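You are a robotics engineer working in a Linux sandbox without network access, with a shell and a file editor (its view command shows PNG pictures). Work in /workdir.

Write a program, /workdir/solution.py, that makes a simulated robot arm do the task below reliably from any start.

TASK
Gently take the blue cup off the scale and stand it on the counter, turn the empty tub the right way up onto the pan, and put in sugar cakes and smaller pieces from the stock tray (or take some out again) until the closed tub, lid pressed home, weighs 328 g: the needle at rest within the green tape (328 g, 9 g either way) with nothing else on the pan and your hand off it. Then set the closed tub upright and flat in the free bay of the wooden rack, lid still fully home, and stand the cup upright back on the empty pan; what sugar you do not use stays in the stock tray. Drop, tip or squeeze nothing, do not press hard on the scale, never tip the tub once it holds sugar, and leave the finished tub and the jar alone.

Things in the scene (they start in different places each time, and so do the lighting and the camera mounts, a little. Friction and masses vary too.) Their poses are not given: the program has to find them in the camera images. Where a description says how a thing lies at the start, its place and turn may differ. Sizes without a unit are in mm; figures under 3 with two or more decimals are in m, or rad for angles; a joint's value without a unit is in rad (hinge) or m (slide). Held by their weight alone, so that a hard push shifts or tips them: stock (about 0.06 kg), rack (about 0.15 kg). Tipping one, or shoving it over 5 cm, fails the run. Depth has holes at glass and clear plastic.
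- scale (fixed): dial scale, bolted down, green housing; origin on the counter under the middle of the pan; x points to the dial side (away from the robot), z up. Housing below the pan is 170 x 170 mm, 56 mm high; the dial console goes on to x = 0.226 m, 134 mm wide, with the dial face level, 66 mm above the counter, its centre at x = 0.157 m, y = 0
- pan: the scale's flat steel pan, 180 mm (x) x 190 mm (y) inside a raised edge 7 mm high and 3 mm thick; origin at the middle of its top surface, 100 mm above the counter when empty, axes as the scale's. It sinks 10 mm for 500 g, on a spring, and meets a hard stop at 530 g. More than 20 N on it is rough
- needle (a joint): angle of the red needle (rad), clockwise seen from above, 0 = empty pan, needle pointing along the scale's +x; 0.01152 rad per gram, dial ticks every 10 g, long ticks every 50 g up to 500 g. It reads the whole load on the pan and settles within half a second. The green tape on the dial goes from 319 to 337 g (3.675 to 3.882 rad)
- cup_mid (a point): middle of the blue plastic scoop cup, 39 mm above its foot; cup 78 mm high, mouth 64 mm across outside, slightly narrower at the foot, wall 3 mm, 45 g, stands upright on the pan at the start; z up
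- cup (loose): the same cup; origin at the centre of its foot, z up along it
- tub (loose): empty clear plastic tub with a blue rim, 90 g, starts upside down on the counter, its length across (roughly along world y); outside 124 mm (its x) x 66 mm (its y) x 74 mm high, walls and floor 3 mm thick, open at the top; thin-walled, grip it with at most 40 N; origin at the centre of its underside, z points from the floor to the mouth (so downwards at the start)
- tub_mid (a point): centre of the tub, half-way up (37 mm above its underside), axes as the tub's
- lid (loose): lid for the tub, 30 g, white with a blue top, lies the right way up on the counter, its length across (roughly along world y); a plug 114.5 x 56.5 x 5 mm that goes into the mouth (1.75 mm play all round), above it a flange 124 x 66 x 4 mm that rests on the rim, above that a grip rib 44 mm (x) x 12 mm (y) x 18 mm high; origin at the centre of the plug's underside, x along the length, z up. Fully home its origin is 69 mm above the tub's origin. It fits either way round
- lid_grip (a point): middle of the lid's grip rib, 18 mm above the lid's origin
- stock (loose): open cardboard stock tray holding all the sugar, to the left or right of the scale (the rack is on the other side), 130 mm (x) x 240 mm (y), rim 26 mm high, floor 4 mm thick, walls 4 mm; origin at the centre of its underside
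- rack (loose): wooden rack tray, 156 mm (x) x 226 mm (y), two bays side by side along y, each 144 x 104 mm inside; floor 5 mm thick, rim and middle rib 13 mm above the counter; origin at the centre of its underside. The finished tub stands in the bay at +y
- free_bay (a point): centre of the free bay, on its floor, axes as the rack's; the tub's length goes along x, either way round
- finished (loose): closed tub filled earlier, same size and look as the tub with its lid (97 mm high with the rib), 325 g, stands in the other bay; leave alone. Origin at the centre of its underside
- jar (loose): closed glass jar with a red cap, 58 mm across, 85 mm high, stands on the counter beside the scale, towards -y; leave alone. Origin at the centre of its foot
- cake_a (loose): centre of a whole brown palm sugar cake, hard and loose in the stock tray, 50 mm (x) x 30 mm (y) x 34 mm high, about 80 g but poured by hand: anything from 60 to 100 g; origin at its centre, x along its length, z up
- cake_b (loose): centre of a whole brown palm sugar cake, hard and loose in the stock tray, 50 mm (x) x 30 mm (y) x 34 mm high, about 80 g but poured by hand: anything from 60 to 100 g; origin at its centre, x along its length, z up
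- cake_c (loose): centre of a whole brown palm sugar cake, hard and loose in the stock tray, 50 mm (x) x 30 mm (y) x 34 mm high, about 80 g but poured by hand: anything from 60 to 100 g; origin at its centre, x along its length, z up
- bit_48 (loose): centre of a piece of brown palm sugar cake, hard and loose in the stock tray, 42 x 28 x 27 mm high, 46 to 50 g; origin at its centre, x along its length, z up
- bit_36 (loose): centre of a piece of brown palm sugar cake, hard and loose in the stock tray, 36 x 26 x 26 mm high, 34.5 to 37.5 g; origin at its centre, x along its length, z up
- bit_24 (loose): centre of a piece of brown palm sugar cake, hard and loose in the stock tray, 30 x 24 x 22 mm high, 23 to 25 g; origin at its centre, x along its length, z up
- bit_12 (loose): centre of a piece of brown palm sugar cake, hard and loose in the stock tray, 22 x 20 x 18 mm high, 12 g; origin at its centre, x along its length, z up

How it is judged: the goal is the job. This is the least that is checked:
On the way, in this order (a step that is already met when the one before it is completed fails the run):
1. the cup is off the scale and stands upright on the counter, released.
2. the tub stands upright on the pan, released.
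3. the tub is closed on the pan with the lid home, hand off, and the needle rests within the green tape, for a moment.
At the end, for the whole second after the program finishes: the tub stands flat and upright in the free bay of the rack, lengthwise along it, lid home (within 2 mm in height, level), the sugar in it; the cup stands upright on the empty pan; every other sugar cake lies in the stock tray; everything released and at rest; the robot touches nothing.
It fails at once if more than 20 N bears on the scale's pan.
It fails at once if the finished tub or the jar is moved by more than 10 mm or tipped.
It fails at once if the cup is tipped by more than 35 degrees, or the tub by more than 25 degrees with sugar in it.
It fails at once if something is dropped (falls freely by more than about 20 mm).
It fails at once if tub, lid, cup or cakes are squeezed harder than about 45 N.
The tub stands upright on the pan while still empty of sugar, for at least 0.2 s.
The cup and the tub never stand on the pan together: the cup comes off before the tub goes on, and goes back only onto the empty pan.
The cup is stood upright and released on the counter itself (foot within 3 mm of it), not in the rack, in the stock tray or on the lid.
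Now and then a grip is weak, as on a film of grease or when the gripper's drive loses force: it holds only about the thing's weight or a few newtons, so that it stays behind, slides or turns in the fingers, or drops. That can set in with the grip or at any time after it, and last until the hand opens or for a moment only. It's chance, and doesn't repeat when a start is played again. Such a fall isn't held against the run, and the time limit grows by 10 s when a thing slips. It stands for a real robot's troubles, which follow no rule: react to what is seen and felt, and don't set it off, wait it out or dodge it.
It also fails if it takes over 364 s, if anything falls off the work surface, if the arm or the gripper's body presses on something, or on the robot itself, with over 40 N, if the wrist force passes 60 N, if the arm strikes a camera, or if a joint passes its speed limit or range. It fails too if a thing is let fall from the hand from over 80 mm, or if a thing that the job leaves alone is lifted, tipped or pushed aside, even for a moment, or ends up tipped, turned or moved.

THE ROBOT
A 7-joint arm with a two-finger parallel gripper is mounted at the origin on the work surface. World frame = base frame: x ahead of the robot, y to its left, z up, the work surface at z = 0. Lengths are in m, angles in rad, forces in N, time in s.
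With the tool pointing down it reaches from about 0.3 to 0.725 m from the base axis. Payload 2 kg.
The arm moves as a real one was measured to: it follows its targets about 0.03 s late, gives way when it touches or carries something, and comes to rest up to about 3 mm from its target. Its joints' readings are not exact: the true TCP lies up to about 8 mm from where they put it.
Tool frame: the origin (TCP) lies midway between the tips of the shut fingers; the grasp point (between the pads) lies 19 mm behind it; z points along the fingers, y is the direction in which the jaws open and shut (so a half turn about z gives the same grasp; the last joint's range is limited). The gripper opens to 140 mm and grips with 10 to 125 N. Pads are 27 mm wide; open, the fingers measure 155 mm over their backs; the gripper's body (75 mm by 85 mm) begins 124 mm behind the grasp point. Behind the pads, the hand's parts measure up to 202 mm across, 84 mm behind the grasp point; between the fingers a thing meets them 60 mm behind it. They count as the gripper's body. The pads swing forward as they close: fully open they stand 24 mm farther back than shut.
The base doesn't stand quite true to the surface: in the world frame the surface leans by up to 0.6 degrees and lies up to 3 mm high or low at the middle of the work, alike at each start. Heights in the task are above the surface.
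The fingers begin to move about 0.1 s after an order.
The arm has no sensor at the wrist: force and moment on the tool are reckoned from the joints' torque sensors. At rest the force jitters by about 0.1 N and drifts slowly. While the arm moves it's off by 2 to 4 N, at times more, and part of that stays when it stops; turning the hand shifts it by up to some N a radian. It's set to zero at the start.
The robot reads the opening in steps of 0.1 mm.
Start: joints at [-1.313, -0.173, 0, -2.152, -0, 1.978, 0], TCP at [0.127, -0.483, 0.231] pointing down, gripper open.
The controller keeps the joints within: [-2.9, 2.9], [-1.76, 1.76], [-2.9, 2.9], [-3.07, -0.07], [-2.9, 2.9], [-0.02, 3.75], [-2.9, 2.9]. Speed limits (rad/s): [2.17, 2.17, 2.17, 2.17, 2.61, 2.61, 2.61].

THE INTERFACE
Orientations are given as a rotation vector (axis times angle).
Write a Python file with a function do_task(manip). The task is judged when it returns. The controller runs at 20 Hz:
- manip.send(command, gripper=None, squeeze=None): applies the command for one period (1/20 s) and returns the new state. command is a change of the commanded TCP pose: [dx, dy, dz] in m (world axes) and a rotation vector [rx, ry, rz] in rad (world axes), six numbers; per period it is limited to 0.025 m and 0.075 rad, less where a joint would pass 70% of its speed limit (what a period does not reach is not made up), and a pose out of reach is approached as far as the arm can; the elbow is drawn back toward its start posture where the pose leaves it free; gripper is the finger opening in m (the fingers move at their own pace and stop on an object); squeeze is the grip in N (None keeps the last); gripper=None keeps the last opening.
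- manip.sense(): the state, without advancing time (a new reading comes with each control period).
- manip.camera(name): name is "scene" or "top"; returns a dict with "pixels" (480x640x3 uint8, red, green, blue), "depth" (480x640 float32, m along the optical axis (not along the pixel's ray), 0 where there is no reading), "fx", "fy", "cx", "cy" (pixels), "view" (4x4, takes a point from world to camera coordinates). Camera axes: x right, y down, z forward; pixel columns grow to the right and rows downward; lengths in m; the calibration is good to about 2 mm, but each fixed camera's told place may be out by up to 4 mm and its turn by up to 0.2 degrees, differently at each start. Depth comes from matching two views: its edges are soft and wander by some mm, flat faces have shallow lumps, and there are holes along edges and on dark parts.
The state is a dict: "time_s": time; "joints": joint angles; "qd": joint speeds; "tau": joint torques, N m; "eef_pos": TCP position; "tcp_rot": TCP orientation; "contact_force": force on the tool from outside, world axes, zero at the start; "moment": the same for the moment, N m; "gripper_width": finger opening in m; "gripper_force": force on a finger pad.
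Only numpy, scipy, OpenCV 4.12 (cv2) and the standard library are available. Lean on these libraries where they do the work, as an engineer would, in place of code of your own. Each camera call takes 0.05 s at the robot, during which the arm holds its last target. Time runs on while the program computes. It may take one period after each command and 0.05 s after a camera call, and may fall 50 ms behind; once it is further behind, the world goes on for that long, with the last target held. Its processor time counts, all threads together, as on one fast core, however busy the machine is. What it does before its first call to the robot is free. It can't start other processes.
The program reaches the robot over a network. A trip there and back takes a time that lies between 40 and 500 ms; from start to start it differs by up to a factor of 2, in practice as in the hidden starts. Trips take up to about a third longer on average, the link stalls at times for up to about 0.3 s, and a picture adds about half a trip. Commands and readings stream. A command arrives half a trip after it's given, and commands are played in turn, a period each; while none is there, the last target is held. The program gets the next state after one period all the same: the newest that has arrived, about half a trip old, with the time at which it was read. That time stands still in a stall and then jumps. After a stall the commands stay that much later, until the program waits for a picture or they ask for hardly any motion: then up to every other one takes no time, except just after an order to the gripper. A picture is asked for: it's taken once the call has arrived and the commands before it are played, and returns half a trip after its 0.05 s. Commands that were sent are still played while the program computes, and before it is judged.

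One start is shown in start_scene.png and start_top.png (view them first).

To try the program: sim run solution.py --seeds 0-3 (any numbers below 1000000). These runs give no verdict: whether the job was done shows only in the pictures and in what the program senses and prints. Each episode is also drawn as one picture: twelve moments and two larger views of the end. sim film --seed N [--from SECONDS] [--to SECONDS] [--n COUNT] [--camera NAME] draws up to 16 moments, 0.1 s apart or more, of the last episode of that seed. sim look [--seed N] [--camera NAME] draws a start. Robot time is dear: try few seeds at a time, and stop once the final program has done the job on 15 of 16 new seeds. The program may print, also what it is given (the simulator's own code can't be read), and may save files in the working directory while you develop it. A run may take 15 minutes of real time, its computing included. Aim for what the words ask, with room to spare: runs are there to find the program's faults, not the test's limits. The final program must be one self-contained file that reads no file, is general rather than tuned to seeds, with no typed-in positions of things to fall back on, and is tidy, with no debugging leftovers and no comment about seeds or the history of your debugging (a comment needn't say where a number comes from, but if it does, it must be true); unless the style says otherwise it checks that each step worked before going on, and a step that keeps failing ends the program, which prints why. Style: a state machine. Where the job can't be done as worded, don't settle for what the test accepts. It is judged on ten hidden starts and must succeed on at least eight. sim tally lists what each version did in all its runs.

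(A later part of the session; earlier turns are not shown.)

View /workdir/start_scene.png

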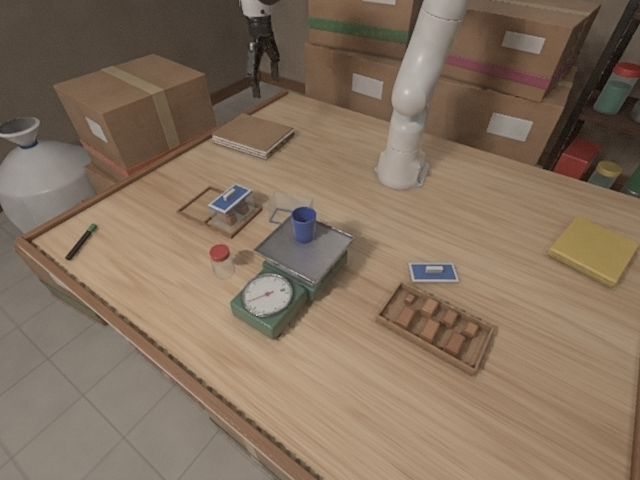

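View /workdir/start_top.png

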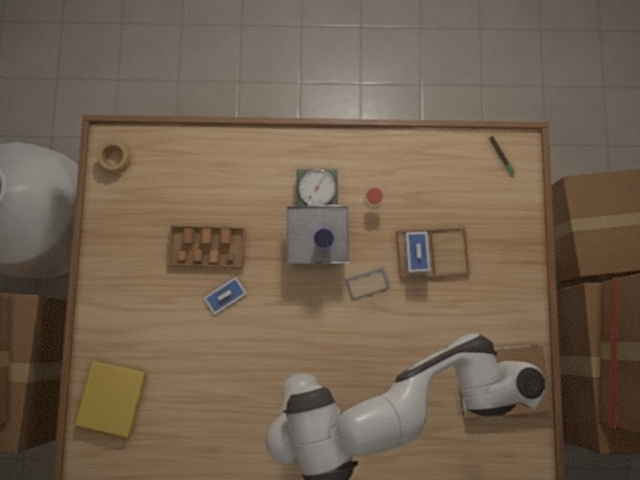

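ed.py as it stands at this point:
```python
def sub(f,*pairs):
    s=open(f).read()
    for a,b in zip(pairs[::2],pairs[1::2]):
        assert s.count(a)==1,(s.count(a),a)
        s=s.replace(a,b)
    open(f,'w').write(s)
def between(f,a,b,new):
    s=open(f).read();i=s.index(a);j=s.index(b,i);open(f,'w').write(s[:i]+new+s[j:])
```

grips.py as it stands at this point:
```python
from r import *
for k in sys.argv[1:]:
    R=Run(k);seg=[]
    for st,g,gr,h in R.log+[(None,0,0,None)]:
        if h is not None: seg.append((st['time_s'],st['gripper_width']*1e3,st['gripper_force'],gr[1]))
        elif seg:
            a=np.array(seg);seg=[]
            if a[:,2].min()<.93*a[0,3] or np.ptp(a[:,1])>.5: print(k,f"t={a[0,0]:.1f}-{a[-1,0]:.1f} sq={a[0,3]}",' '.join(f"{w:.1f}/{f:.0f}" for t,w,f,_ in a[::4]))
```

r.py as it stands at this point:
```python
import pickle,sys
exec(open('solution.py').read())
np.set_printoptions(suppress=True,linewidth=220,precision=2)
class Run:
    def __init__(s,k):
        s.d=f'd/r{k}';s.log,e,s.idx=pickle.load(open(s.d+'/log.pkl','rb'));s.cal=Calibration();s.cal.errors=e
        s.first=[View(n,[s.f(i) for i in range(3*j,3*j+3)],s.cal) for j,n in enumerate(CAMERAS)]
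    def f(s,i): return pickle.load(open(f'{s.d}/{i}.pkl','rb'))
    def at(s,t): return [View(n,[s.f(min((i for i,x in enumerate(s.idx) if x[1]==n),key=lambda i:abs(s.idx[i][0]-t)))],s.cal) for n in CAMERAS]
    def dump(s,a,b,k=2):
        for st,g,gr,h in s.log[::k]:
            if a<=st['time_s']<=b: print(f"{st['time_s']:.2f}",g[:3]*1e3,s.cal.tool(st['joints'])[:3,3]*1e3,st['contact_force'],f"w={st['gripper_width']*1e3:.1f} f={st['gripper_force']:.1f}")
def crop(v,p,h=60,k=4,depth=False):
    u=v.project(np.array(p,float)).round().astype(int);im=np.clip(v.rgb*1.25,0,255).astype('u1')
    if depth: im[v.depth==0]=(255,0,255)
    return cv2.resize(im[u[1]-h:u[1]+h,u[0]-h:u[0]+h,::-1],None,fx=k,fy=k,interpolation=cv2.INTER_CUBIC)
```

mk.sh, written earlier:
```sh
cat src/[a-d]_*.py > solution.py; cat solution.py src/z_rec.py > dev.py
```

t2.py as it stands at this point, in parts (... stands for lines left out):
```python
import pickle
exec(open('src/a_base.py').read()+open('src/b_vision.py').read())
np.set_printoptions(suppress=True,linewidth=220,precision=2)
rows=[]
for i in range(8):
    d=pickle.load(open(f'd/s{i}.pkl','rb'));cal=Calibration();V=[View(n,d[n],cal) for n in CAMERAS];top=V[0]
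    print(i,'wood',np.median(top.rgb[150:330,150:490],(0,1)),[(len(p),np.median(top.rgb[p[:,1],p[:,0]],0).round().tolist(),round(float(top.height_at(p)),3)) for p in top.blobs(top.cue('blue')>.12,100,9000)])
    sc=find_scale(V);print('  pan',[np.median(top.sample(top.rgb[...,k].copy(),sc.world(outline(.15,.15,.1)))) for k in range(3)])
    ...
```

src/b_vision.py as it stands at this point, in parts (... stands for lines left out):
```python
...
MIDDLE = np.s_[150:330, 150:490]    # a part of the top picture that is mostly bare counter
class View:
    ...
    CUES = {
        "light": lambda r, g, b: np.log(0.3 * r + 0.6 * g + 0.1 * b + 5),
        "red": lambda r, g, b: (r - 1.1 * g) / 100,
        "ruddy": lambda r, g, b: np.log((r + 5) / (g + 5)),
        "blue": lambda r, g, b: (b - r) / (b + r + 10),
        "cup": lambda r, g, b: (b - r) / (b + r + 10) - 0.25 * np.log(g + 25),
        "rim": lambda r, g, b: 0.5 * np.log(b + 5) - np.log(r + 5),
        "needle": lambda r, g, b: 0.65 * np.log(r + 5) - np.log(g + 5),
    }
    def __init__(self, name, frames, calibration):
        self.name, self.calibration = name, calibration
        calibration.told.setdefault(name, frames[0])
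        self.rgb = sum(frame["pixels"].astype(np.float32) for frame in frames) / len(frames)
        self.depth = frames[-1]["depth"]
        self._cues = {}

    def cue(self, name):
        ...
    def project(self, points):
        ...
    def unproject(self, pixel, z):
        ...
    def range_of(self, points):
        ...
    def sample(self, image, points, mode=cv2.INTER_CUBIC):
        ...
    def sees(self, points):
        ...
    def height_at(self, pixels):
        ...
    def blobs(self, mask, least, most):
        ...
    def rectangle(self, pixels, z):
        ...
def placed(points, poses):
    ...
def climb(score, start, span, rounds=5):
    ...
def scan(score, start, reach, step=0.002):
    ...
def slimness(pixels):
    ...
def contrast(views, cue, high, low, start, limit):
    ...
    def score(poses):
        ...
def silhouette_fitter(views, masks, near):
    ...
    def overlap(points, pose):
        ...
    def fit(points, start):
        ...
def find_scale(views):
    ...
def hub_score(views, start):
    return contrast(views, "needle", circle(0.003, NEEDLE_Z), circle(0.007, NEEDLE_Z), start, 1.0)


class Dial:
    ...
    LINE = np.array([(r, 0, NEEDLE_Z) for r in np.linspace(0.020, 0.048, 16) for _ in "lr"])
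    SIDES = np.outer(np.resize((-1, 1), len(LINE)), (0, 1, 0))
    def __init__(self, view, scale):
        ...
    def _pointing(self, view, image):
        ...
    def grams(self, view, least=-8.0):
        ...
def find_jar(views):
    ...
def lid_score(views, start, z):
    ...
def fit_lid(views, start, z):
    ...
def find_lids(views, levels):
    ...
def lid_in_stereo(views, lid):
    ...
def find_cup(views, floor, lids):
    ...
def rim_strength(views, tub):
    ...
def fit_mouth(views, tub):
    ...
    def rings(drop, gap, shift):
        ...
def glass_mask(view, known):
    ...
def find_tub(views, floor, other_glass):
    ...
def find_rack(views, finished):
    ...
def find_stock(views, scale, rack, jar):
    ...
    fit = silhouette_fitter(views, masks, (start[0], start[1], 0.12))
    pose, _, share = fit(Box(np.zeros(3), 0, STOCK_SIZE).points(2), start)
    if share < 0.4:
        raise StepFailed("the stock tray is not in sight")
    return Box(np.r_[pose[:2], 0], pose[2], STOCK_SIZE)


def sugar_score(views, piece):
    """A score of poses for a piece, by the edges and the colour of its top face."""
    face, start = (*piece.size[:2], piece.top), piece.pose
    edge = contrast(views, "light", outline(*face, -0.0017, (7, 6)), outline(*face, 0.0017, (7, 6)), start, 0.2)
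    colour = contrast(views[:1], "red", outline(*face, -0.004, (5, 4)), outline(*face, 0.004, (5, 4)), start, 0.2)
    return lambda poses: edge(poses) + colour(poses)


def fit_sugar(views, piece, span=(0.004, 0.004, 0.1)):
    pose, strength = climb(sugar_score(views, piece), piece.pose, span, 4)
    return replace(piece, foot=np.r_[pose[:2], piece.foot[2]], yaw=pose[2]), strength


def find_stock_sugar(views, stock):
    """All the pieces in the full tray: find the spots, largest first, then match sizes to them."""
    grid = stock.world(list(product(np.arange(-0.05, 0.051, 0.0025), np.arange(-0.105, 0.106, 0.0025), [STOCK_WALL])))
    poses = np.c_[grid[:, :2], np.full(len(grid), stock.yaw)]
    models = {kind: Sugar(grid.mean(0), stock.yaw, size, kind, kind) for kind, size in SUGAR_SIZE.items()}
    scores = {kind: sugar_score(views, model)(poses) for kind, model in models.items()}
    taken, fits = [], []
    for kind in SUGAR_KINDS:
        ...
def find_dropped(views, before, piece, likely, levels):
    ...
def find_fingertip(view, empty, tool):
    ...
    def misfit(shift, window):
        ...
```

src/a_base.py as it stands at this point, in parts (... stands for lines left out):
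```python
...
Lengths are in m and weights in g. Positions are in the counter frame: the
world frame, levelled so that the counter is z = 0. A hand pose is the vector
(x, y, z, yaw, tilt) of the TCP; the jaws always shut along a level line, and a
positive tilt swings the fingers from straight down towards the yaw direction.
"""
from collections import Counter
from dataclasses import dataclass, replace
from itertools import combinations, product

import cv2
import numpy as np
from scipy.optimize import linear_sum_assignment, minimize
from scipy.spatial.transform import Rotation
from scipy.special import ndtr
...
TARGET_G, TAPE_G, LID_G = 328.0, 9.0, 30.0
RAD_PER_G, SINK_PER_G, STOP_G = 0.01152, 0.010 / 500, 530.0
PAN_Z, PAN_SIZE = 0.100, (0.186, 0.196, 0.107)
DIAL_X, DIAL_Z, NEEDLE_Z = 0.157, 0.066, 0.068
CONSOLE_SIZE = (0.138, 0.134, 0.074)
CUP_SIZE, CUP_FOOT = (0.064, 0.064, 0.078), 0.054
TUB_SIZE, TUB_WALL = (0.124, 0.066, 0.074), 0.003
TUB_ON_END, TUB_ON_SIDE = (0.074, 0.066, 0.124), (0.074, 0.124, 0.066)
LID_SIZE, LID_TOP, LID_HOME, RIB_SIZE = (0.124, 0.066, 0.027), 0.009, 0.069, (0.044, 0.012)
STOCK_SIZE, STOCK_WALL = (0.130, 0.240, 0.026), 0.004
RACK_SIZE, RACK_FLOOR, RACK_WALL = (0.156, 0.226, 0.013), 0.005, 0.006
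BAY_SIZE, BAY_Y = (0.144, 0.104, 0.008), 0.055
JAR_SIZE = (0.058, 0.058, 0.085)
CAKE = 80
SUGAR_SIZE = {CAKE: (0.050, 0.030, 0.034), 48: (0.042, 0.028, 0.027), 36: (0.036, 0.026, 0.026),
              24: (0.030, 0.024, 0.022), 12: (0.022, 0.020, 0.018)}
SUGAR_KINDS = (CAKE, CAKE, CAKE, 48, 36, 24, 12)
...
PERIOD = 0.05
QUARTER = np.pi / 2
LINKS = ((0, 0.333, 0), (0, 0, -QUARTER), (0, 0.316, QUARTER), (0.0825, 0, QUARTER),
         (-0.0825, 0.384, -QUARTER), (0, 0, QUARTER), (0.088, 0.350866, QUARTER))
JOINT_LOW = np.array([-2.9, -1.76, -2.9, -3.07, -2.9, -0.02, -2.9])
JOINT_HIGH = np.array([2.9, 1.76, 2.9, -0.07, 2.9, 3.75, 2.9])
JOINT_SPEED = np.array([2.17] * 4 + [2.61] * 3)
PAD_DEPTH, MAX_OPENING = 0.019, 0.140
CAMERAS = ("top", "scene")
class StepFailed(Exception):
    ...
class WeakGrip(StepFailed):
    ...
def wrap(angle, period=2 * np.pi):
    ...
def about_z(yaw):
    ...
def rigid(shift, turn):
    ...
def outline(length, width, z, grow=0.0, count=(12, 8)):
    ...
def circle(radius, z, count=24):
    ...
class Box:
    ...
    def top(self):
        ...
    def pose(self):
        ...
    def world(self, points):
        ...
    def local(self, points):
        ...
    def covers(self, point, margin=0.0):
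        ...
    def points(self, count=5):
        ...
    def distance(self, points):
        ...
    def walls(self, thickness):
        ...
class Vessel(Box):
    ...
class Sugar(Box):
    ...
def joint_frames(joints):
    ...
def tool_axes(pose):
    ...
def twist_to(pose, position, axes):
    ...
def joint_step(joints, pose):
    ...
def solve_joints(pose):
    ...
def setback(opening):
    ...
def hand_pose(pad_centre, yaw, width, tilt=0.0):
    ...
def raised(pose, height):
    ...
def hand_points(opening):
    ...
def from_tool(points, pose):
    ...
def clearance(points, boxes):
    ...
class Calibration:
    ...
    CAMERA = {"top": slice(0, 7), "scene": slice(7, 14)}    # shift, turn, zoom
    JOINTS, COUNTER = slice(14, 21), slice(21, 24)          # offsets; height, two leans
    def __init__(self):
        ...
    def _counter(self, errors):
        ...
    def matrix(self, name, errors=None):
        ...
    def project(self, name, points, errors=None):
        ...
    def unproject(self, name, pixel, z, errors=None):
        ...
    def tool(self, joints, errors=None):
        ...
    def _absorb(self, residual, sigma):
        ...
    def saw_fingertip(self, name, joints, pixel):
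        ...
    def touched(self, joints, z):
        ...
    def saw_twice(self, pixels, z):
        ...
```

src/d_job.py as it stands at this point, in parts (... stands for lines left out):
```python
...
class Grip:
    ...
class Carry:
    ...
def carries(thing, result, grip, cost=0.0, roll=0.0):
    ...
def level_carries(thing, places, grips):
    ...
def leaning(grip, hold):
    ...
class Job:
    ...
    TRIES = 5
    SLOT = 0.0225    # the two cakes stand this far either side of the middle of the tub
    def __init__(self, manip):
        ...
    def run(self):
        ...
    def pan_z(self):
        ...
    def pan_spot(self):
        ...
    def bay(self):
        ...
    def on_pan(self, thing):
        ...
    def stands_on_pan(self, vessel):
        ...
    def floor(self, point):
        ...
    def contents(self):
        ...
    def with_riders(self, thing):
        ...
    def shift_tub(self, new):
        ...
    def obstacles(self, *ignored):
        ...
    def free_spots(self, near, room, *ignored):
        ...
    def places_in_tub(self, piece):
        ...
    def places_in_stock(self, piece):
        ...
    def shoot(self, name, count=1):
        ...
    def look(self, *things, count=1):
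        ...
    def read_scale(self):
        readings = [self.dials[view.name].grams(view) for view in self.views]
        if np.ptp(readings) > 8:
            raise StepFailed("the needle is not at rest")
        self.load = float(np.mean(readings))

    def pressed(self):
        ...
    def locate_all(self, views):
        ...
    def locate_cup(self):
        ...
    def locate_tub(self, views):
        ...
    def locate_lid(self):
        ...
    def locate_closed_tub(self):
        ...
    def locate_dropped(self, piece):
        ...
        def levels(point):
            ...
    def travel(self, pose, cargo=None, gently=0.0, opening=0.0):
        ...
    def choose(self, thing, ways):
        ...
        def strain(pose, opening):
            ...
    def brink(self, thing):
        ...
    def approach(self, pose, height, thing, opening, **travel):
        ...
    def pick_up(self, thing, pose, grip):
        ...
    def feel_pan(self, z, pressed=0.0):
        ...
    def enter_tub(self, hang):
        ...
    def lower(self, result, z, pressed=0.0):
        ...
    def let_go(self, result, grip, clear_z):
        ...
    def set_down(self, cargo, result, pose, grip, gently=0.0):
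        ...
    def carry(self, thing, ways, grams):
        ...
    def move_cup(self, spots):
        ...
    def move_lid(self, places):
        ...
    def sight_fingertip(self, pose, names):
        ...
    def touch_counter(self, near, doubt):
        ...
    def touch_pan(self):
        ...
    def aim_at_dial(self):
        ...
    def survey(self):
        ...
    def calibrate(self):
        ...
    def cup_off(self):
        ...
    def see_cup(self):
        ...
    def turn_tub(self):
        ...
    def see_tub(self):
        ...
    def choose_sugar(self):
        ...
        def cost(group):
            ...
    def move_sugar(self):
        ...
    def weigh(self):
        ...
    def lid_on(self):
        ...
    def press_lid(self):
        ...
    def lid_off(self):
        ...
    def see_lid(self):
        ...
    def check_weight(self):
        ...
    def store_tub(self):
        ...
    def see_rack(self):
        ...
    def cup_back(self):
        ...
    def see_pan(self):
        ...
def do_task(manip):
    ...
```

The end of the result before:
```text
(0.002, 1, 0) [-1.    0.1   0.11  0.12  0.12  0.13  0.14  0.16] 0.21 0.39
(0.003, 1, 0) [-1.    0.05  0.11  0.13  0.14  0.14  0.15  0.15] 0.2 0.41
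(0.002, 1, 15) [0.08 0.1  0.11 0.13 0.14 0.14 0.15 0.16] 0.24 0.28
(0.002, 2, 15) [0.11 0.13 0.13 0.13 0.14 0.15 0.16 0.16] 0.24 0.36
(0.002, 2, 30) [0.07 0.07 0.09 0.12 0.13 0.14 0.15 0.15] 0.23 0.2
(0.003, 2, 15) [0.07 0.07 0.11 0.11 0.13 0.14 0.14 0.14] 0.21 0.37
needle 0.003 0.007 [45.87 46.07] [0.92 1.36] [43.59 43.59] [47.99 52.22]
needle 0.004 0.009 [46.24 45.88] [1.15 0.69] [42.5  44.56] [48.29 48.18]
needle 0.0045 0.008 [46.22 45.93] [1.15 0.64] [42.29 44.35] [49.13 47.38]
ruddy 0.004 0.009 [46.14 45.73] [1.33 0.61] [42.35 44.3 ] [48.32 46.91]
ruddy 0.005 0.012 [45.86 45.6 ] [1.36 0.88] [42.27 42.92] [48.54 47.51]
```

```bash
cd /workdir; python3 - <<'E'
from ed import *
f='src/b_vision.py'
between(f,'def sugar_score(','def fit_sugar(','''def sugar_score(views, piece):
    """A score of poses for a piece, by the edges, the colour and the height of its top face."""
    face, scene = (piece.size[0] - 0.002, piece.size[1] - 0.002, piece.top), views[1]
    edge = contrast(views, "light", outline(*face, -0.0017, (7, 6)), outline(*face, 0.0017, (7, 6)), piece.pose, 0.2)
    colour = contrast(views[:1], "red", outline(*face, -0.004, (5, 4)), outline(*face, 0.004, (5, 4)), piece.pose, 0.2)
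    middle = outline(*face, -0.007, (4, 3))

    def score(poses):
        points = placed(middle, poses)
        depth = scene.sample(scene.depth, points, cv2.INTER_NEAREST)
        miss = np.abs(depth - scene.depth_bias - scene.range_of(points) - 0.004)    # soft edges lower small things
        return edge(poses) + 2 * colour(poses) - 15 * (np.minimum(miss, 0.03) * (depth > 0)).mean(1)
    return score


''')
sub(f,'circle(0.003, NEEDLE_Z), circle(0.007, NEEDLE_Z)','circle(0.0043, NEEDLE_Z), circle(0.008, NEEDLE_Z)',
'''        self.depth = frames[-1]["depth"]
        self._cues = {}
''','''        valid = sum((frame["depth"] > 0).astype(np.float32) for frame in frames)
        self.depth = sum(frame["depth"] for frame in frames) / np.maximum(valid, 1) * (valid >= len(frames) / 2)
        self._cues = {}

    @cached_property
    def depth_bias(self):
        counter = np.array(list(product(np.linspace(0.3, 0.75, 30), np.linspace(-0.5, 0.5, 60), [0])))
        return np.median(self.sample(self.depth, counter, cv2.INTER_NEAREST) - self.range_of(counter))
''')
sub('src/a_base.py','from itertools','from functools import cached_property\nfrom itertools')
sub('src/d_job.py','float(np.mean(readings))','float(np.average(readings, weights=(2, 3)))')
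E
sh mk.sh; python3 t4.py | grep -cE "True.*\]$"; sim run dev.py --seeds 3,41,24,28 > o1.txt; cat o1.txt | grep -vE "see_tub \["
```

```text
48
seed 3: ran (295.28 s, 2.34 s of it while the program computed)
  peaks (forces smoothed over 0.04 s; joint_speed as a share of its limit): {'wrist_N': 9.57, 'joint_speed': 0.65}
  printed:
      0.0 s  survey
      1.8 s  calibrate
          . read_scale [46.5 46.7]
          . feel_pan 0.3
          . locate_cup [566.4 -16.9  99.1] moved [-2.3 -0.8 -0.9] 0.0 up
          . locate_tub [395.9 157.6   0. ] moved [-0.9  3.1  0. ] -0.01 down
          . read_scale [46.6 46.4]
          . locate_cup [566.2 -16.8  99.1] moved [-0.2  0.1  0. ] 0.0 up
          . locate_tub [396.1 157.3   0. ] moved [ 0.2 -0.3  0. ] 0.015 down
          . calibrate [ 0.1 -0.1] [-0.   0.1] [0.1] [-0.  -0.3] [-0.   0.2] [-0.1  0.1] [0.1 0.1] [0.1] [0. 0.] [0.] [-0.2  0. ] [-0.1 -0.1] [-0.2] [-0.2  0.3]
            [-1.3  4.6  0.1 -5.6 -3.  -2.9  0.  -3.6 -0.1 -6.1] [(12, -33, -75), (24, -33, 80), (36, -33, 29), (48, -31, -24), (80, 31, -59), (80, 31, 1), (80, 32, 60)]
     44.6 s  cup_off
          . choose spin=0.0 tilt=0.00 in=0.028 yaw 0.00>0.00 to [ 300. -280.    0.]
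          . grip t=51.3 w=63.4 f=20.2 err=[ 0.1  0.  -0. ]
          . lower dz=-0.3 goal=-0.7 exy=[-0.4 -0.2]
     59.6 s  see_cup
          . read_scale [-1.   0.4]
          . locate_cup [ 298.6 -280.3    0. ] moved [-1.4 -0.3  0. ] 0.0 up
     61.6 s  turn_tub
          . choose spin=0.0 tilt=-0.79 in=0.022 yaw 1.80>2.01 to [340. 160.   0.]
          . grip t=71.5 w=65.6 f=25.8 err=[ 0.1 -0.1 -0.6]
          . lower dz=1.9 goal=-1.0 exy=[0.6 0.2]
     74.7 s  turn_tub failed: the grip went weak
     74.7 s  see_tub
          . read_scale [-0.8  0.3]
          . locate_tub [396.4 157.4   0. ] moved [0.3 0.1 0. ] 0.006 down
     77.3 s  turn_tub
          . choose spin=0.0 tilt=-0.79 in=0.022 yaw 1.81>2.01 to [340. 160.   0.]
          . grip t=83.4 w=65.7 f=19.3 err=[-0.5  0.  -0.4]
          . lower dz=3.2 goal=2.8 exy=[0.7 0.4]
     86.6 s  turn_tub failed: the grip went weak
     86.6 s  see_tub
          . read_scale [-0.9  0.5]
          . locate_tub [395.8 158.4   0. ] moved [-0.6  0.9  0. ] 0.005 down
     89.2 s  turn_tub
          . choose spin=0.0 tilt=-0.79 in=0.022 yaw 1.82>2.01 to [340. 160.   0.]
          . grip t=94.8 w=65.6 f=25.4 err=[-0.7  0.2 -0.8]
          . lower dz=0.7 goal=0.3 exy=[ 0.3 -0.2]
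    105.0 s  see_tub
          . read_scale [0.1 0.3]
          . locate_tub [342.4 161.8   0. ] moved [2.4 1.8 0. ] 0.037 side
    107.7 s  turn_tub
          . choose spin=0.0 tilt=-0.79 in=0.022 yaw 2.05>1.60 to [522.2  -8.9 100. ]
          . grip t=115.9 w=65.7 f=25.5 err=[-0.6 -0.7  0. ]
          . feel_pan 2.7
          . lower dz=0.1 goal=-1.2 exy=[ 0.6 -0.5]
    126.5 s  see_tub
          . read_scale [90.6 90.8]
          . locate_tub [520.5  -9.2  98.2] moved [-1.8 -0.3 -1.8] -0.006 up
    129.5 s  choose_sugar
             the open tub weighs 90.7 g
    129.5 s  move_sugar
          . choose spin=0.0 tilt=0.00 in=0.016 yaw 0.04>0.03 to [519.   13.  101.2]
          . grip t=138.0 w=29.3 f=14.8 err=[ 0.1 -0.  -0.1]
          . feel_pan -0.4
          . lower dz=-1.1 goal=-1.2 exy=[ 0.8 -0.1]
    148.4 s  weigh
          . read_scale [156.8 158. ]
          . shift_tub [519.6  -9.3  96.8] moved [-0.   0.1 -1.3] 0.003 up
    150.7 s  choose_sugar
             the open tub weighs 157.5 g
    150.7 s  move_sugar
          . choose spin=0.0 tilt=0.00 in=0.016 yaw 0.01>0.03 to [520.3 -31.8  99.8]
          . grip t=157.6 w=29.4 f=14.9 err=[ 0.1  0.1 -0.4]
          . feel_pan 0.0
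          . lower dz=-1.2 goal=-1.2 exy=[ 0.6 -0.1]
    168.4 s  weigh
          . read_scale [246.7 247.1]
          . shift_tub [519.2  -9.3  95.1] moved [-0.4 -0.  -1.8] -0.001 up
    170.5 s  choose_sugar
             the open tub weighs 246.9 g
    170.5 s  move_sugar
          . choose spin=0.0 tilt=0.00 in=0.016 yaw -0.01>0.03 to [518.5  13.1 132.1]
          . grip t=177.2 w=27.3 f=14.8 err=[ 0.1  0.  -0.6]
          . feel_pan 0.1
          . lower dz=-0.4 goal=-1.2 exy=[ 1.1 -0.1]
    186.3 s  weigh
          . read_scale [294.9 295.4]
          . shift_tub [519.4  -9.5  94.1] moved [ 0.2 -0.2 -1. ] -0.009 up
    188.6 s  choose_sugar
             the open tub weighs 295.2 g
    188.6 s  lid_on
          . choose spin=1.6 tilt=0.00 in=0.016 yaw 0.30>0.02 to [519.4  -9.5 163.1]
          . grip t=194.7 w=42.8 f=19.9 err=[-0.6  0.  -0.3]
          . feel_pan 12.1
          . feel_pan 12.5
          . lower dz=8.1 goal=7.3 exy=[ 3.1 -0. ]
    204.6 s  press_lid
          . feel_pan 4.2
             the lid is +3.1 mm from home
          . read_scale [325.3 326.3]
          . locate_lid [518.   -3.1 166.5] moved [-1.3  6.4  3.4] 0.064 
    210.9 s  lid_off
          . choose spin=0.0 tilt=0.00 in=0.016 yaw 1.66>1.66 to [360. 200.   0.]
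          . grip t=218.4 w=10.8 f=20.8 err=[-0.7  0.2 -0.2]
          . lower dz=0.5 goal=0.2 exy=[-0.  -0.2]
    225.6 s  see_lid
          . read_scale [294.2 295.4]
          . locate_lid [360.  201.6   0. ] moved [-0.   1.6  0. ] 0.003 
          . shift_tub [522.5  -1.4  94.1] moved [3.2 8.2 0. ] 0.098 up
    227.8 s  choose_sugar
             the open tub weighs 294.9 g
    227.8 s  lid_on
          . choose spin=0.0 tilt=0.00 in=0.016 yaw 1.66>1.69 to [522.5  -1.4 163.1]
          . grip t=233.7 w=10.9 f=19.8 err=[-0.2 -0.1 -0.4]
          . feel_pan 5.4
          . feel_pan 0.6
          . lower dz=-0.7 goal=-1.8 exy=[ 1.8 -0.2]
    246.3 s  press_lid
          . feel_pan 1.1
             the lid is +0.1 mm from home
    249.7 s  check_weight
          . read_scale [325.3 326.1]
          . locate_lid [520.2  -2.2 162.5] moved [-2.4 -0.8 -0.6] -0.007 
          . shift_tub [520.2  -2.2  93.5] moved [-2.4 -0.8 -0.6] -0.007 up
             the closed tub weighs 325.8 g
    252.3 s  store_tub
          . choose spin=0.0 tilt=0.00 in=0.022 yaw -1.46>0.10 to [ 514.2 -430.     5. ]
          . grip t=262.4 w=65.4 f=30.6 err=[-0.6  0.  -0. ]
          . lower dz=0.7 goal=0.3 exy=[0.2 0. ]
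          . shift_tub [ 514.2 -430.     5. ] moved [  -5.9 -427.8  -88.5] 1.559 up
    272.7 s  see_rack
          . read_scale [-0.2  0.4]
          . locate_lid [ 513.1 -431.8   74. ] moved [-1.2 -1.9  0. ] 0.02 
          . shift_tub [ 513.1 -431.8    5. ] moved [-1.2 -1.9  0. ] 0.02 up
          . locate_cup [ 298.8 -280.2    0. ] moved [0.2 0.1 0. ] 0.0 up
    275.7 s  cup_back
          . choose spin=0.0 tilt=0.00 in=0.028 yaw 0.00>0.00 to [522.2  -8.9 100. ]
          . grip t=281.5 w=63.4 f=20.3 err=[-0.1  0.1 -0.6]
          . feel_pan 1.1
          . lower dz=-0.8 goal=-1.2 exy=[ 1.3 -0.8]
    291.4 s  see_pan
          . read_scale [46.2 46.6]
          . locate_cup [525.7  -5.8  99.1] moved [ 3.5  3.1 -0.9] 0.0 up
    Done.
    d/r5280
seed 41: ran (231.4 s, 1.73 s of it while the program computed)
  peaks (forces smoothed over 0.04 s; joint_speed as a share of its limit): {'wrist_N': 10.15, 'joint_speed': 0.54}
  printed:
      0.0 s  survey
      2.2 s  calibrate
          . read_scale [45.5 45.8]
          . feel_pan 2.1
          . locate_cup [531.4  32.1  99.1] moved [ 6.5 -1.  -0.9] 0.0 up
          . locate_tub [402.6 195.8   0. ] moved [ 8.1 -3.   0. ] 0.001 down
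          . read_scale [45.8 45.3]
          . locate_cup [532.   32.   99.1] moved [ 0.6 -0.2  0. ] 0.0 up
          . locate_tub [403.6 196.4   0. ] moved [1.  0.6 0. ] -0.015 down
          . calibrate [ 0.  -0.1] [0.1 0.1] [0.1] [-0.1 -0. ] [0.1 0. ] [0.1 0. ] [ 0.1 -0. ] [0.1] [-0.  0.] [0.1] [-0.2  0.1] [-0.2  0.1] [-0.2] [-0.3 -0.3] [-0.1  0.6]
            [ -2.    4.1  -0.9  -4.   -4.6  -1.7   0.   -2.2  -0.1 -10. ] [(12, -33, -76), (24, -33, 78), (36, -31, 26), (48, -30, -27), (80, 29, -58), (80, 31, 0), (80, 31, 60)]
     46.3 s  cup_off
          . choose spin=0.0 tilt=0.00 in=0.028 yaw -0.79>-0.79 to [ 340. -400.    0.]
          . grip t=54.8 w=61.6 f=20.2 err=[-0.5 -0.4  0.1]
          . lower dz=0.4 goal=-0.1 exy=[-0.1  0.1]
     64.3 s  see_cup
          . read_scale [-1.2 -0.7]
          . locate_cup [ 338.4 -400.6    0. ] moved [-1.6 -0.6  0. ] 0.785 up
     67.1 s  turn_tub
          . choose spin=0.0 tilt=-0.79 in=0.022 yaw 1.90>2.08 to [360. 200.   0.]
          . grip t=77.7 w=65.6 f=27.9 err=[ 0.1 -0.1 -0.6]
          . lower dz=2.7 goal=2.2 exy=[1.1 0.1]
     80.5 s  turn_tub failed: the grip went weak
     80.5 s  see_tub
          . read_scale [-0.6 -0.8]
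          . locate_tub [403.6 196.    0. ] moved [ 0.  -0.4  0. ] 0.002 down
     83.3 s  turn_tub
          . choose spin=0.0 tilt=-0.79 in=0.022 yaw 1.90>2.08 to [360. 200.   0.]
          . grip t=89.4 w=65.6 f=25.5 err=[-0.5  0.1 -0.3]
          . lower dz=-1.2 goal=-1.6 exy=[-0.3 -0.5]
    100.3 s  see_tub
          . read_scale [-0.8 -0.7]
          . locate_tub [362.4 203.6   0. ] moved [2.4 3.6 0. ] 0.121 side
    103.4 s  turn_tub
          . choose spin=0.0 tilt=-0.79 in=0.022 yaw 2.20>1.65 to [555.9  40.7 100. ]
          . grip t=111.0 w=68.7 f=25.1 err=[-0.9 -0.4 -0.9]
          . feel_pan 3.5
          . lower dz=0.3 goal=-1.2 exy=[ 0.7 -0.6]
    121.9 s  see_tub
          . read_scale [90.  89.5]
          . locate_tub [551.8  41.6  98.2] moved [-4.1  1.  -1.8] -0.0 up
    125.0 s  choose_sugar
             the open tub weighs 89.7 g
    125.0 s  move_sugar
          . choose spin=0.0 tilt=0.00 in=0.016 yaw 0.10>0.08 to [550.6  65.2 101.2]
          . grip t=131.9 w=29.3 f=14.7 err=[-0.2 -0.4  0.1]
          . feel_pan -0.2
          . lower dz=-1.2 goal=-1.2 exy=[ 0.8 -0.4]
    143.1 s  weigh
          . read_scale [151.  151.8]
          . shift_tub [552.4  42.8  97. ] moved [-0.   0.1 -1.2] 0.002 up
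    145.3 s  choose_sugar
             the open tub weighs 151.5 g
    145.3 s  move_sugar
          . choose spin=0.0 tilt=0.00 in=0.016 yaw 0.08>0.08 to [554.2  20.4 100. ]
          . grip t=152.4 w=29.3 f=14.9 err=[-0.  -0.1 -0.2]
          . feel_pan 0.0
          . lower dz=-1.1 goal=-1.2 exy=[ 0.7 -0.4]
    163.5 s  weigh
          . read_scale [242.9 244.5]
          . shift_tub [552.3  42.8  95.1] moved [-0.  -0.  -1.8] -0.005 up
    165.8 s  choose_sugar
             the open tub weighs 243.9 g
    165.8 s  move_sugar
          . choose spin=0.0 tilt=0.00 in=0.016 yaw 0.10>0.08 to [550.6  65.3 132.1]
          . grip t=174.2 w=27.3 f=14.9 err=[-0.5  0.2 -0.2]
          . lower dz=2.6 goal=-1.0 exy=[ 0.5 -0.3]
    177.6 s  move_sugar failed: the grip went weak
    177.6 s  weigh
          . read_scale [243.5 244.3]
          . shift_tub [552.3  42.9  95.1] moved [-0.1  0.  -0. ] 0.001 up
          . locate_dropped [ 483.6 -355.6    4. ] 0.07 (0.042, 0.028, 0.027)
    180.8 s  choose_sugar
             the open tub weighs 244.0 g
    180.8 s  move_sugar
          . choose spin=0.0 tilt=0.00 in=0.016 yaw 0.07>0.08 to [550.6  65.3 132.1]
          . grip t=186.0 w=27.3 f=14.8 err=[-0.2  0.3 -0.3]
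          . feel_pan -0.0
          . lower dz=-0.7 goal=-1.2 exy=[ 1.1 -0.6]
    197.9 s  weigh
          . read_scale [294.1 293.2]
          . shift_tub [552.5  43.1  94.1] moved [ 0.2  0.2 -1. ] -0.006 up
    200.2 s  choose_sugar
             the open tub weighs 293.5 g
    200.2 s  lid_on
          . choose spin=0.0 tilt=0.00 in=0.016 yaw -1.71>-1.50 to [552.5  43.1 163.1]
          . grip t=207.8 w=10.9 f=19.9 err=[-0.5  0.2 -0.2]
          . feel_pan 0.3
          . lower dz=-1.2 goal=-1.2 exy=[0.9 0.4]
    216.2 s  press_lid
          . feel_pan 0.8
             the lid is -0.2 mm from home
    219.9 s  check_weight
          . read_scale [324.1 324.1]
    222.9 s  check_weight failed: the lid is not in sight
    222.9 s  check_weight
          . read_scale [325.1 323.9]
    225.6 s  check_weight failed: the lid is not in sight
    225.6 s  check_weight
          . read_scale [324.7 324. ]
    226.9 s  check_weight failed: the lid is not in sight
    226.9 s  check_weight
          . read_scale [324.2 324.1]
    228.3 s  check_weight failed: the lid is not in sight
    228.3 s  check_weight
          . read_scale [324.7 324. ]
    Giving up: check_weight failed 5 times, last because the lid is not in sight.
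    d/r69313
seed 24: ran (242.72 s, 1.78 s of it while the program computed)
  peaks (forces smoothed over 0.04 s; joint_speed as a share of its limit): {'wrist_N': 10.91, 'joint_speed': 0.56}
  printed:
      0.0 s  survey
      2.1 s  calibrate
          . read_scale [45.4 47.1]
          . feel_pan 1.4
          . locate_cup [ 497.4 -125.    99.1] moved [-0.1 -5.5 -0.9] 0.0 up
          . locate_tub [330.3 283.6   0. ] moved [ 4.6 -7.3  0. ] 0.006 down
          . read_scale [45.3 45.9]
          . locate_cup [ 497.4 -124.7   99.1] moved [0.1 0.2 0. ] 0.0 up
          . locate_tub [330.6 283.6   0. ] moved [0.3 0.  0. ] 0.001 down
          . calibrate [0. 0.] [0.1 0.1] [0.1] [-0.1  0.1] [0.1 0.1] [-0.  -0.1] [0.1] [ 0.1 -0. ] [-0.] [-0.1  0. ] [-0.1 -0. ] [-0.1] [-0.5 -0.1]
            [ 0.3  4.4 -0.5 -7.5 -3.  -0.8  0.  -3.8  0.  -8.1] [(12, -36, -74), (24, -37, 80), (36, -36, 28), (48, -33, -22), (80, 29, -56), (80, 30, 2), (80, 30, 65)]
     49.2 s  cup_off
          . choose spin=0.0 tilt=0.00 in=0.028 yaw 0.00>0.00 to [ 360. -140.    0.]
          . grip t=56.8 w=63.0 f=20.2 err=[ 0.2 -0.3 -0.1]
          . lower dz=0.4 goal=0.0 exy=[-0.8  0.2]
     65.1 s  see_cup
          . read_scale [0.9 0.4]
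          . locate_cup [ 362.6 -140.7    0. ] moved [ 2.6 -0.7  0. ] 0.0 up
     67.3 s  turn_tub
          . choose spin=0.0 tilt=-0.79 in=0.022 yaw 1.81>2.21 to [320. 240.   0.]
          . grip t=76.6 w=65.6 f=25.5 err=[ 0.3 -0.3 -1. ]
          . lower dz=1.2 goal=0.8 exy=[0.4 0.1]
     87.8 s  see_tub
          . read_scale [1.  0.4]
          . locate_tub [320.1 242.5   0. ] moved [0.1 2.5 0. ] 0.15 side
     90.8 s  turn_tub
          . choose spin=0.0 tilt=-0.79 in=0.022 yaw 2.36>1.58 to [ 511.9 -102.2  100. ]
          . grip t=98.2 w=69.8 f=24.7 err=[-0.8 -0.3 -1.2]
          . feel_pan 6.2
          . lower dz=4.0 goal=4.8 exy=[ 0.1 -0.1]
    111.0 s  see_tub
          . read_scale [88.4 91.3]
          . locate_tub [ 505.6 -102.1   98.2] moved [-6.3  0.1 -1.8] 0.016 up
    113.9 s  choose_sugar
             the open tub weighs 90.1 g
    113.9 s  move_sugar
          . choose spin=0.0 tilt=0.00 in=0.016 yaw -0.11>0.01 to [505.3 -79.1 101.2]
          . grip t=121.6 w=29.8 f=14.5 err=[ 0.1  0.2 -0.1]
          . feel_pan -0.2
          . lower dz=-1.0 goal=-1.2 exy=[ 1.  -0.2]
    132.1 s  weigh
          . read_scale [157.  160.5]
          . shift_tub [ 505.4 -101.4   96.8] moved [-0.1  0.2 -1.4] -0.002 up
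    134.5 s  choose_sugar
             the open tub weighs 159.1 g
    134.5 s  move_sugar
          . choose spin=0.0 tilt=0.00 in=0.016 yaw -0.05>0.01 to [ 505.5 -123.9   99.8]
          . grip t=141.4 w=29.6 f=14.7 err=[ 0.3  0.2 -0.5]
          . feel_pan 0.2
          . lower dz=-1.1 goal=-1.2 exy=[ 0.8 -0.2]
    152.2 s  weigh
          . read_scale [250.3 251.1]
          . shift_tub [ 505.2 -101.5   95. ] moved [-0.2 -0.1 -1.8] -0.0 up
    154.4 s  choose_sugar
             the open tub weighs 250.8 g
    154.4 s  move_sugar
          . choose spin=0.0 tilt=0.00 in=0.016 yaw -0.05>0.01 to [505.1 -79.  132. ]
          . grip t=162.7 w=27.3 f=14.8 err=[-0.3 -0.  -0.3]
          . feel_pan 0.0
          . lower dz=-0.6 goal=-1.2 exy=[ 1.6 -0. ]
    173.6 s  weigh
          . read_scale [299.9 300. ]
          . shift_tub [ 505.2 -101.3   94. ] moved [-0.   0.2 -1. ] -0.011 up
    175.9 s  choose_sugar
             the open tub weighs 299.9 g
    175.9 s  lid_on
          . choose spin=0.0 tilt=0.00 in=0.016 yaw -1.53>-1.58 to [ 505.2 -101.3  163. ]
          . grip t=182.2 w=10.8 f=20.4 err=[ 0.  -0.3  0.3]
          . feel_pan 4.2
          . feel_pan -0.5
          . lower dz=-1.7 goal=-2.2 exy=[ 0.9 -0.8]
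    194.5 s  press_lid
          . feel_pan 0.7
             the lid is -0.3 mm from home
    198.1 s  check_weight
          . read_scale [331.6 329.7]
          . locate_lid [503.5 -99.9 162.4] moved [-1.7  1.4 -0.6] -0.005 
          . shift_tub [503.5 -99.9  93.4] moved [-1.7  1.4 -0.6] -0.005 up
             the closed tub weighs 330.5 g
    200.9 s  store_tub
          . choose spin=0.0 tilt=0.00 in=0.022 yaw -1.58>0.02 to [ 494.7 -519.4    5. ]
          . grip t=206.1 w=65.3 f=30.7 err=[-0.5 -0.1 -0.2]
          . lower dz=1.1 goal=0.7 exy=[0.1 0. ]
          . shift_tub [ 494.7 -519.4    5. ] moved [  -8.8 -419.5  -88.4] -1.538 up
    215.7 s  see_rack
          . read_scale [1.1 0.2]
          . locate_lid [ 493.4 -520.7   74. ] moved [-1.3 -1.3  0. ] 0.004 
          . shift_tub [ 493.4 -520.7    5. ] moved [-1.3 -1.3  0. ] 0.004 up
          . locate_cup [ 361.3 -141.3    0. ] moved [-1.3 -0.6  0. ] 0.0 up
    219.1 s  cup_back
          . choose spin=0.0 tilt=0.00 in=0.028 yaw 0.00>0.00 to [ 511.9 -102.2  100. ]
          . grip t=226.7 w=61.7 f=8.9 err=[-0.5  0.2 -0.2]
    226.7 s  the grip is weak; gripping again
          . grip t=228.9 w=61.4 f=20.2 err=[-0.7  0.1 -0.4]
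          . feel_pan 0.4
          . lower dz=-1.3 goal=-1.2 exy=[ 0.5 -0.6]
    238.8 s  see_pan
          . read_scale [45.9 46. ]
          . locate_cup [ 510.5 -100.4   99.1] moved [-1.4  1.8 -0.9] 0.0 up
    Done.
    d/r66086
seed 28: ran (269.92 s, 2.07 s of it while the program computed)
  peaks (forces smoothed over 0.04 s; joint_speed as a share of its limit): {'wrist_N': 9.16, 'joint_speed': 0.57}
  printed:
      0.0 s  survey
      2.6 s  calibrate
          . read_scale [45.2 45.9]
          . feel_pan -0.1
          . locate_cup [588.6 102.8  99.1] moved [-1.6 -4.8 -0.9] 0.0 up
          . locate_tub [415.6 148.6   0. ] moved [ 3.3 -4.1  0. ] 0.009 down
          . read_scale [45.4 45.4]
          . locate_cup [588.9 102.9  99.1] moved [0.3 0.1 0. ] 0.0 up
          . locate_tub [415.7 148.6   0. ] moved [0.1 0.  0. ] -0.014 down
          . calibrate [ 0.1 -0.1] [-0.   0.1] [0.1] [-0.1  0. ] [0.  0.1] [0. 0.] [ 0.2 -0.1] [0.1] [-0.1  0.1] [0.1] [-0.2  0.1] [-0.2 -0. ] [-0.2] [-0.1 -0.1] [-0.2  0.5]
            [ 0.1  5.1  0.2 -4.4 -5.6 -1.5  0.  -3.  -0.1 -8.3] [(12, -32, -80), (24, -33, 75), (36, -34, 23), (48, -34, -29), (80, 30, -62), (80, 31, -1), (80, 29, 59)]
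     48.9 s  cup_off
          . choose spin=0.0 tilt=0.00 in=0.028 yaw 0.00>0.00 to [400. -80.   0.]
          . grip t=56.7 w=62.3 f=1.0 err=[ 0.2  0.  -0.1]
     56.7 s  the grip is weak; gripping again
          . grip t=58.9 w=61.4 f=20.1 err=[ 0.2 -0.1 -0.1]
          . lower dz=-0.1 goal=-0.5 exy=[-0.1 -0.1]
     67.1 s  see_cup
          . read_scale [ 1.6 -0. ]
          . locate_cup [399.5 -79.6   0. ] moved [-0.5  0.4  0. ] 0.0 up
     69.5 s  turn_tub
          . choose spin=0.0 tilt=0.00 in=0.022 yaw 1.39>1.94 to [360. 140.   0.]
          . grip t=77.3 w=65.1 f=25.8 err=[-0.1  0.  -0.2]
          . lower dz=0.2 goal=-0.2 exy=[0.  0.2]
     83.8 s  see_tub
          . read_scale [0.7 0.1]
          . locate_tub [361.5 139.9   0. ] moved [ 1.5 -0.1  0. ] 0.016 down
     86.1 s  turn_tub
          . choose spin=0.0 tilt=-0.79 in=0.022 yaw 1.96>1.94 to [360. 140.   0.]
          . grip t=92.4 w=65.6 f=25.4 err=[-0.9 -0.2 -0.6]
          . lower dz=-0.5 goal=-0.9 exy=[ 0.1 -0.1]
    103.1 s  see_tub
          . read_scale [0.3 0. ]
          . locate_tub [362.5 142.9   0. ] moved [2.5 2.9 0. ] -0.005 side
    106.0 s  turn_tub
          . choose spin=0.0 tilt=-0.79 in=0.022 yaw 1.94>1.46 to [562.4 104.2 100. ]
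          . grip t=115.5 w=65.6 f=25.6 err=[-0.  -0.3  0.4]
          . feel_pan 0.5
          . lower dz=-2.2 goal=-1.2 exy=[1.3 0.6]
    127.8 s  see_tub
          . read_scale [89.  89.5]
          . locate_tub [562.  103.7  98.2] moved [-0.4 -0.5 -1.8] 0.013 up
    130.8 s  choose_sugar
             the open tub weighs 89.3 g
    130.8 s  move_sugar
          . choose spin=0.0 tilt=0.00 in=0.016 yaw 0.08>-0.11 to [559.2  81.4 101.2]
          . grip t=138.2 w=29.3 f=14.9 err=[-0.4 -0.4 -0.1]
          . feel_pan 0.1
          . lower dz=-1.0 goal=-1.2 exy=[ 1.  -0.2]
    149.9 s  weigh
          . read_scale [174.8 175.5]
          . shift_tub [561.5 104.   96.5] moved [-0.1  0.2 -1.7] -0.008 up
    152.4 s  choose_sugar
             the open tub weighs 175.2 g
    152.4 s  move_sugar
          . choose spin=0.0 tilt=0.00 in=0.016 yaw 0.10>-0.11 to [564.  126.3  99.5]
          . grip t=159.4 w=29.3 f=14.9 err=[ 0.2 -0.3 -0.3]
          . feel_pan 0.4
          . lower dz=-1.0 goal=-1.2 exy=[ 0.6 -0.1]
    170.8 s  weigh
          . read_scale [273.6 274.6]
          . shift_tub [561.  104.2  94.5] moved [-0.4  0.2 -2. ] 0.0 up
    173.4 s  choose_sugar
             the open tub weighs 274.2 g
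    173.4 s  move_sugar
          . choose spin=0.0 tilt=0.00 in=0.016 yaw 0.06>-0.11 to [558.5  81.8 131.5]
          . grip t=181.1 w=23.2 f=14.9 err=[-0.7 -0.1 -0.1]
          . feel_pan 5.4
          . lower dz=2.5 goal=1.8 exy=[ 1.2 -0.1]
    191.2 s  weigh
          . read_scale [299.  299.9]
          . shift_tub [561.4 104.   94. ] moved [ 0.4 -0.1 -0.5] 0.012 up
    193.7 s  choose_sugar
             the open tub weighs 299.5 g
    193.7 s  lid_on
          . choose spin=0.0 tilt=0.00 in=0.016 yaw -1.87>-1.67 to [561.4 104.  163. ]
          . grip t=201.7 w=10.9 f=19.9 err=[-0.5  0.2 -0.2]
          . feel_pan 5.0
          . feel_pan 0.3
          . lower dz=-0.8 goal=-1.7 exy=[ 1.5 -0.1]
    216.5 s  press_lid
          . feel_pan 0.9
             the lid is -0.1 mm from home
    220.7 s  check_weight
          . read_scale [329.7 330.9]
          . locate_lid [559.8 104.4 162.4] moved [-1.6  0.3 -0.6] 0.0 
          . shift_tub [559.8 104.4  93.4] moved [-1.6  0.3 -0.6] 0.0 up
             the closed tub weighs 330.4 g
    224.2 s  store_tub
          . choose spin=0.0 tilt=0.00 in=0.022 yaw 1.47>-0.04 to [524.7 400.7   5. ]
          . grip t=233.6 w=65.3 f=30.7 err=[-0.2 -0.3  0.3]
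          . lower dz=0.4 goal=0.0 exy=[0.5 0.2]
          . shift_tub [524.7 400.7   5. ] moved [-35.1 296.3 -88.4] -1.505 up
    244.4 s  see_rack
          . read_scale [ 0.8 -0. ]
          . locate_lid [524.4 400.1  74. ] moved [-0.2 -0.6  0. ] 0.001 
          . shift_tub [524.4 400.1   5. ] moved [-0.2 -0.6  0. ] 0.001 up
          . locate_cup [399.6 -79.4   0. ] moved [0.  0.3 0. ] 0.0 up
    247.7 s  cup_back
          . choose spin=0.0 tilt=0.00 in=0.028 yaw 0.00>0.00 to [562.4 104.2 100. ]
          . grip t=255.7 w=61.4 f=20.2 err=[-0.7  0.1 -0.3]
          . feel_pan 0.5
          . lower dz=-1.0 goal=-1.2 exy=[0.8 0.1]
    265.8 s  see_pan
          . read_scale [45.5 45.3]
          . locate_cup [564.  105.   99.1] moved [ 1.6  0.8 -0.9] 0.0 up
    Done.
    d/r58961
seed 3 drawn, picture: /workdir/pics/film_66_3.png
seed 24 drawn, picture: /workdir/pics/film_66_24.png
seed 28 drawn, picture: /workdir/pics/film_66_28.png
seed 41 drawn, picture: /workdir/pics/film_66_41.png
4 run
```

```bash
cd /workdir; python3 grips.py 5280 69313 66086 58961 | cut -c1-420; python3 - <<'E'
from r import *
rows=[]
for k,t,p in((69313,222.8,(.55,.04,.15)),(58961,193.6,(.56,.1,.14))):
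    R=Run(k);V=R.at(t);rows.append(np.hstack([crop(v,p,45,7) for v in V]))
    if k==69313:
        print([fit_lid(v,np.array([.5525,.0431,1.65]),.1625) for v in(V[:1],V[1:],V)]); print(np.median(V[0].sample(V[0].cue('blue'),placed(outline(.08,.035,.171),[.5525,.0431,1.65]))))
cv2.imwrite('pics/a.png',np.vstack(rows))
E
sim film --seed 3 --from 194.5 --to 198 --n 6
```

View /workdir/pics/a.png

```text
5280 t=71.5-72.9 sq=25.0 65.8/14 65.9/2 65.9/2 65.9/1 65.9/2 65.9/3 66.0/1
5280 t=83.4-84.8 sq=25.0 65.8/14 65.8/14 65.8/14 65.6/28 65.6/28 65.6/28 65.6/28 65.6/28
69313 t=77.8-78.8 sq=25.0 65.8/15 65.9/8 65.9/8 65.5/30 65.5/30 65.5/31
69313 t=174.2-176.6 sq=15.0 27.3/15 27.3/15 27.7/5 27.0/21 27.0/21 27.0/21 27.0/21 27.0/21 27.0/21 27.0/21 27.0/21 27.0/21
58961 t=181.1-189.9 sq=15.0 23.2/15 23.2/15 23.2/15 23.2/15 23.2/15 23.2/15 23.2/15 23.2/15 23.8/3 22.7/23 22.7/23 22.7/23 22.7/23 22.7/23 22.7/23 22.7/23 22.7/23 22.7/23 22.7/23 22.7/23 22.7/23 22.7/23 22.7/23 22.7/23 22.7/23 22.7/23 22.7/23 22.7/23 22.7/23 22.7/23 22.7/23 22.7/23 22.7/23 22.7/23
[(Box(foot=array([0.55, 0.04, 0.16]), yaw=np.float64(1.6322698125), size=(0.124, 0.066, 0.027)), np.float64(0.43822058924922236)), (Box(foot=array([0.55, 0.04, 0.16]), yaw=np.float64(1.6350035625), size=(0.124, 0.066, 0.027)), np.float64(0.74420490971318)), (Box(foot=array([0.55, 0.04, 0.16]), yaw=np.float64(1.63623375), size=(0.124, 0.066, 0.027)), np.float64(0.5893952405011212))]
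0.13387485
picture: /workdir/pics/part_0_3.png
```

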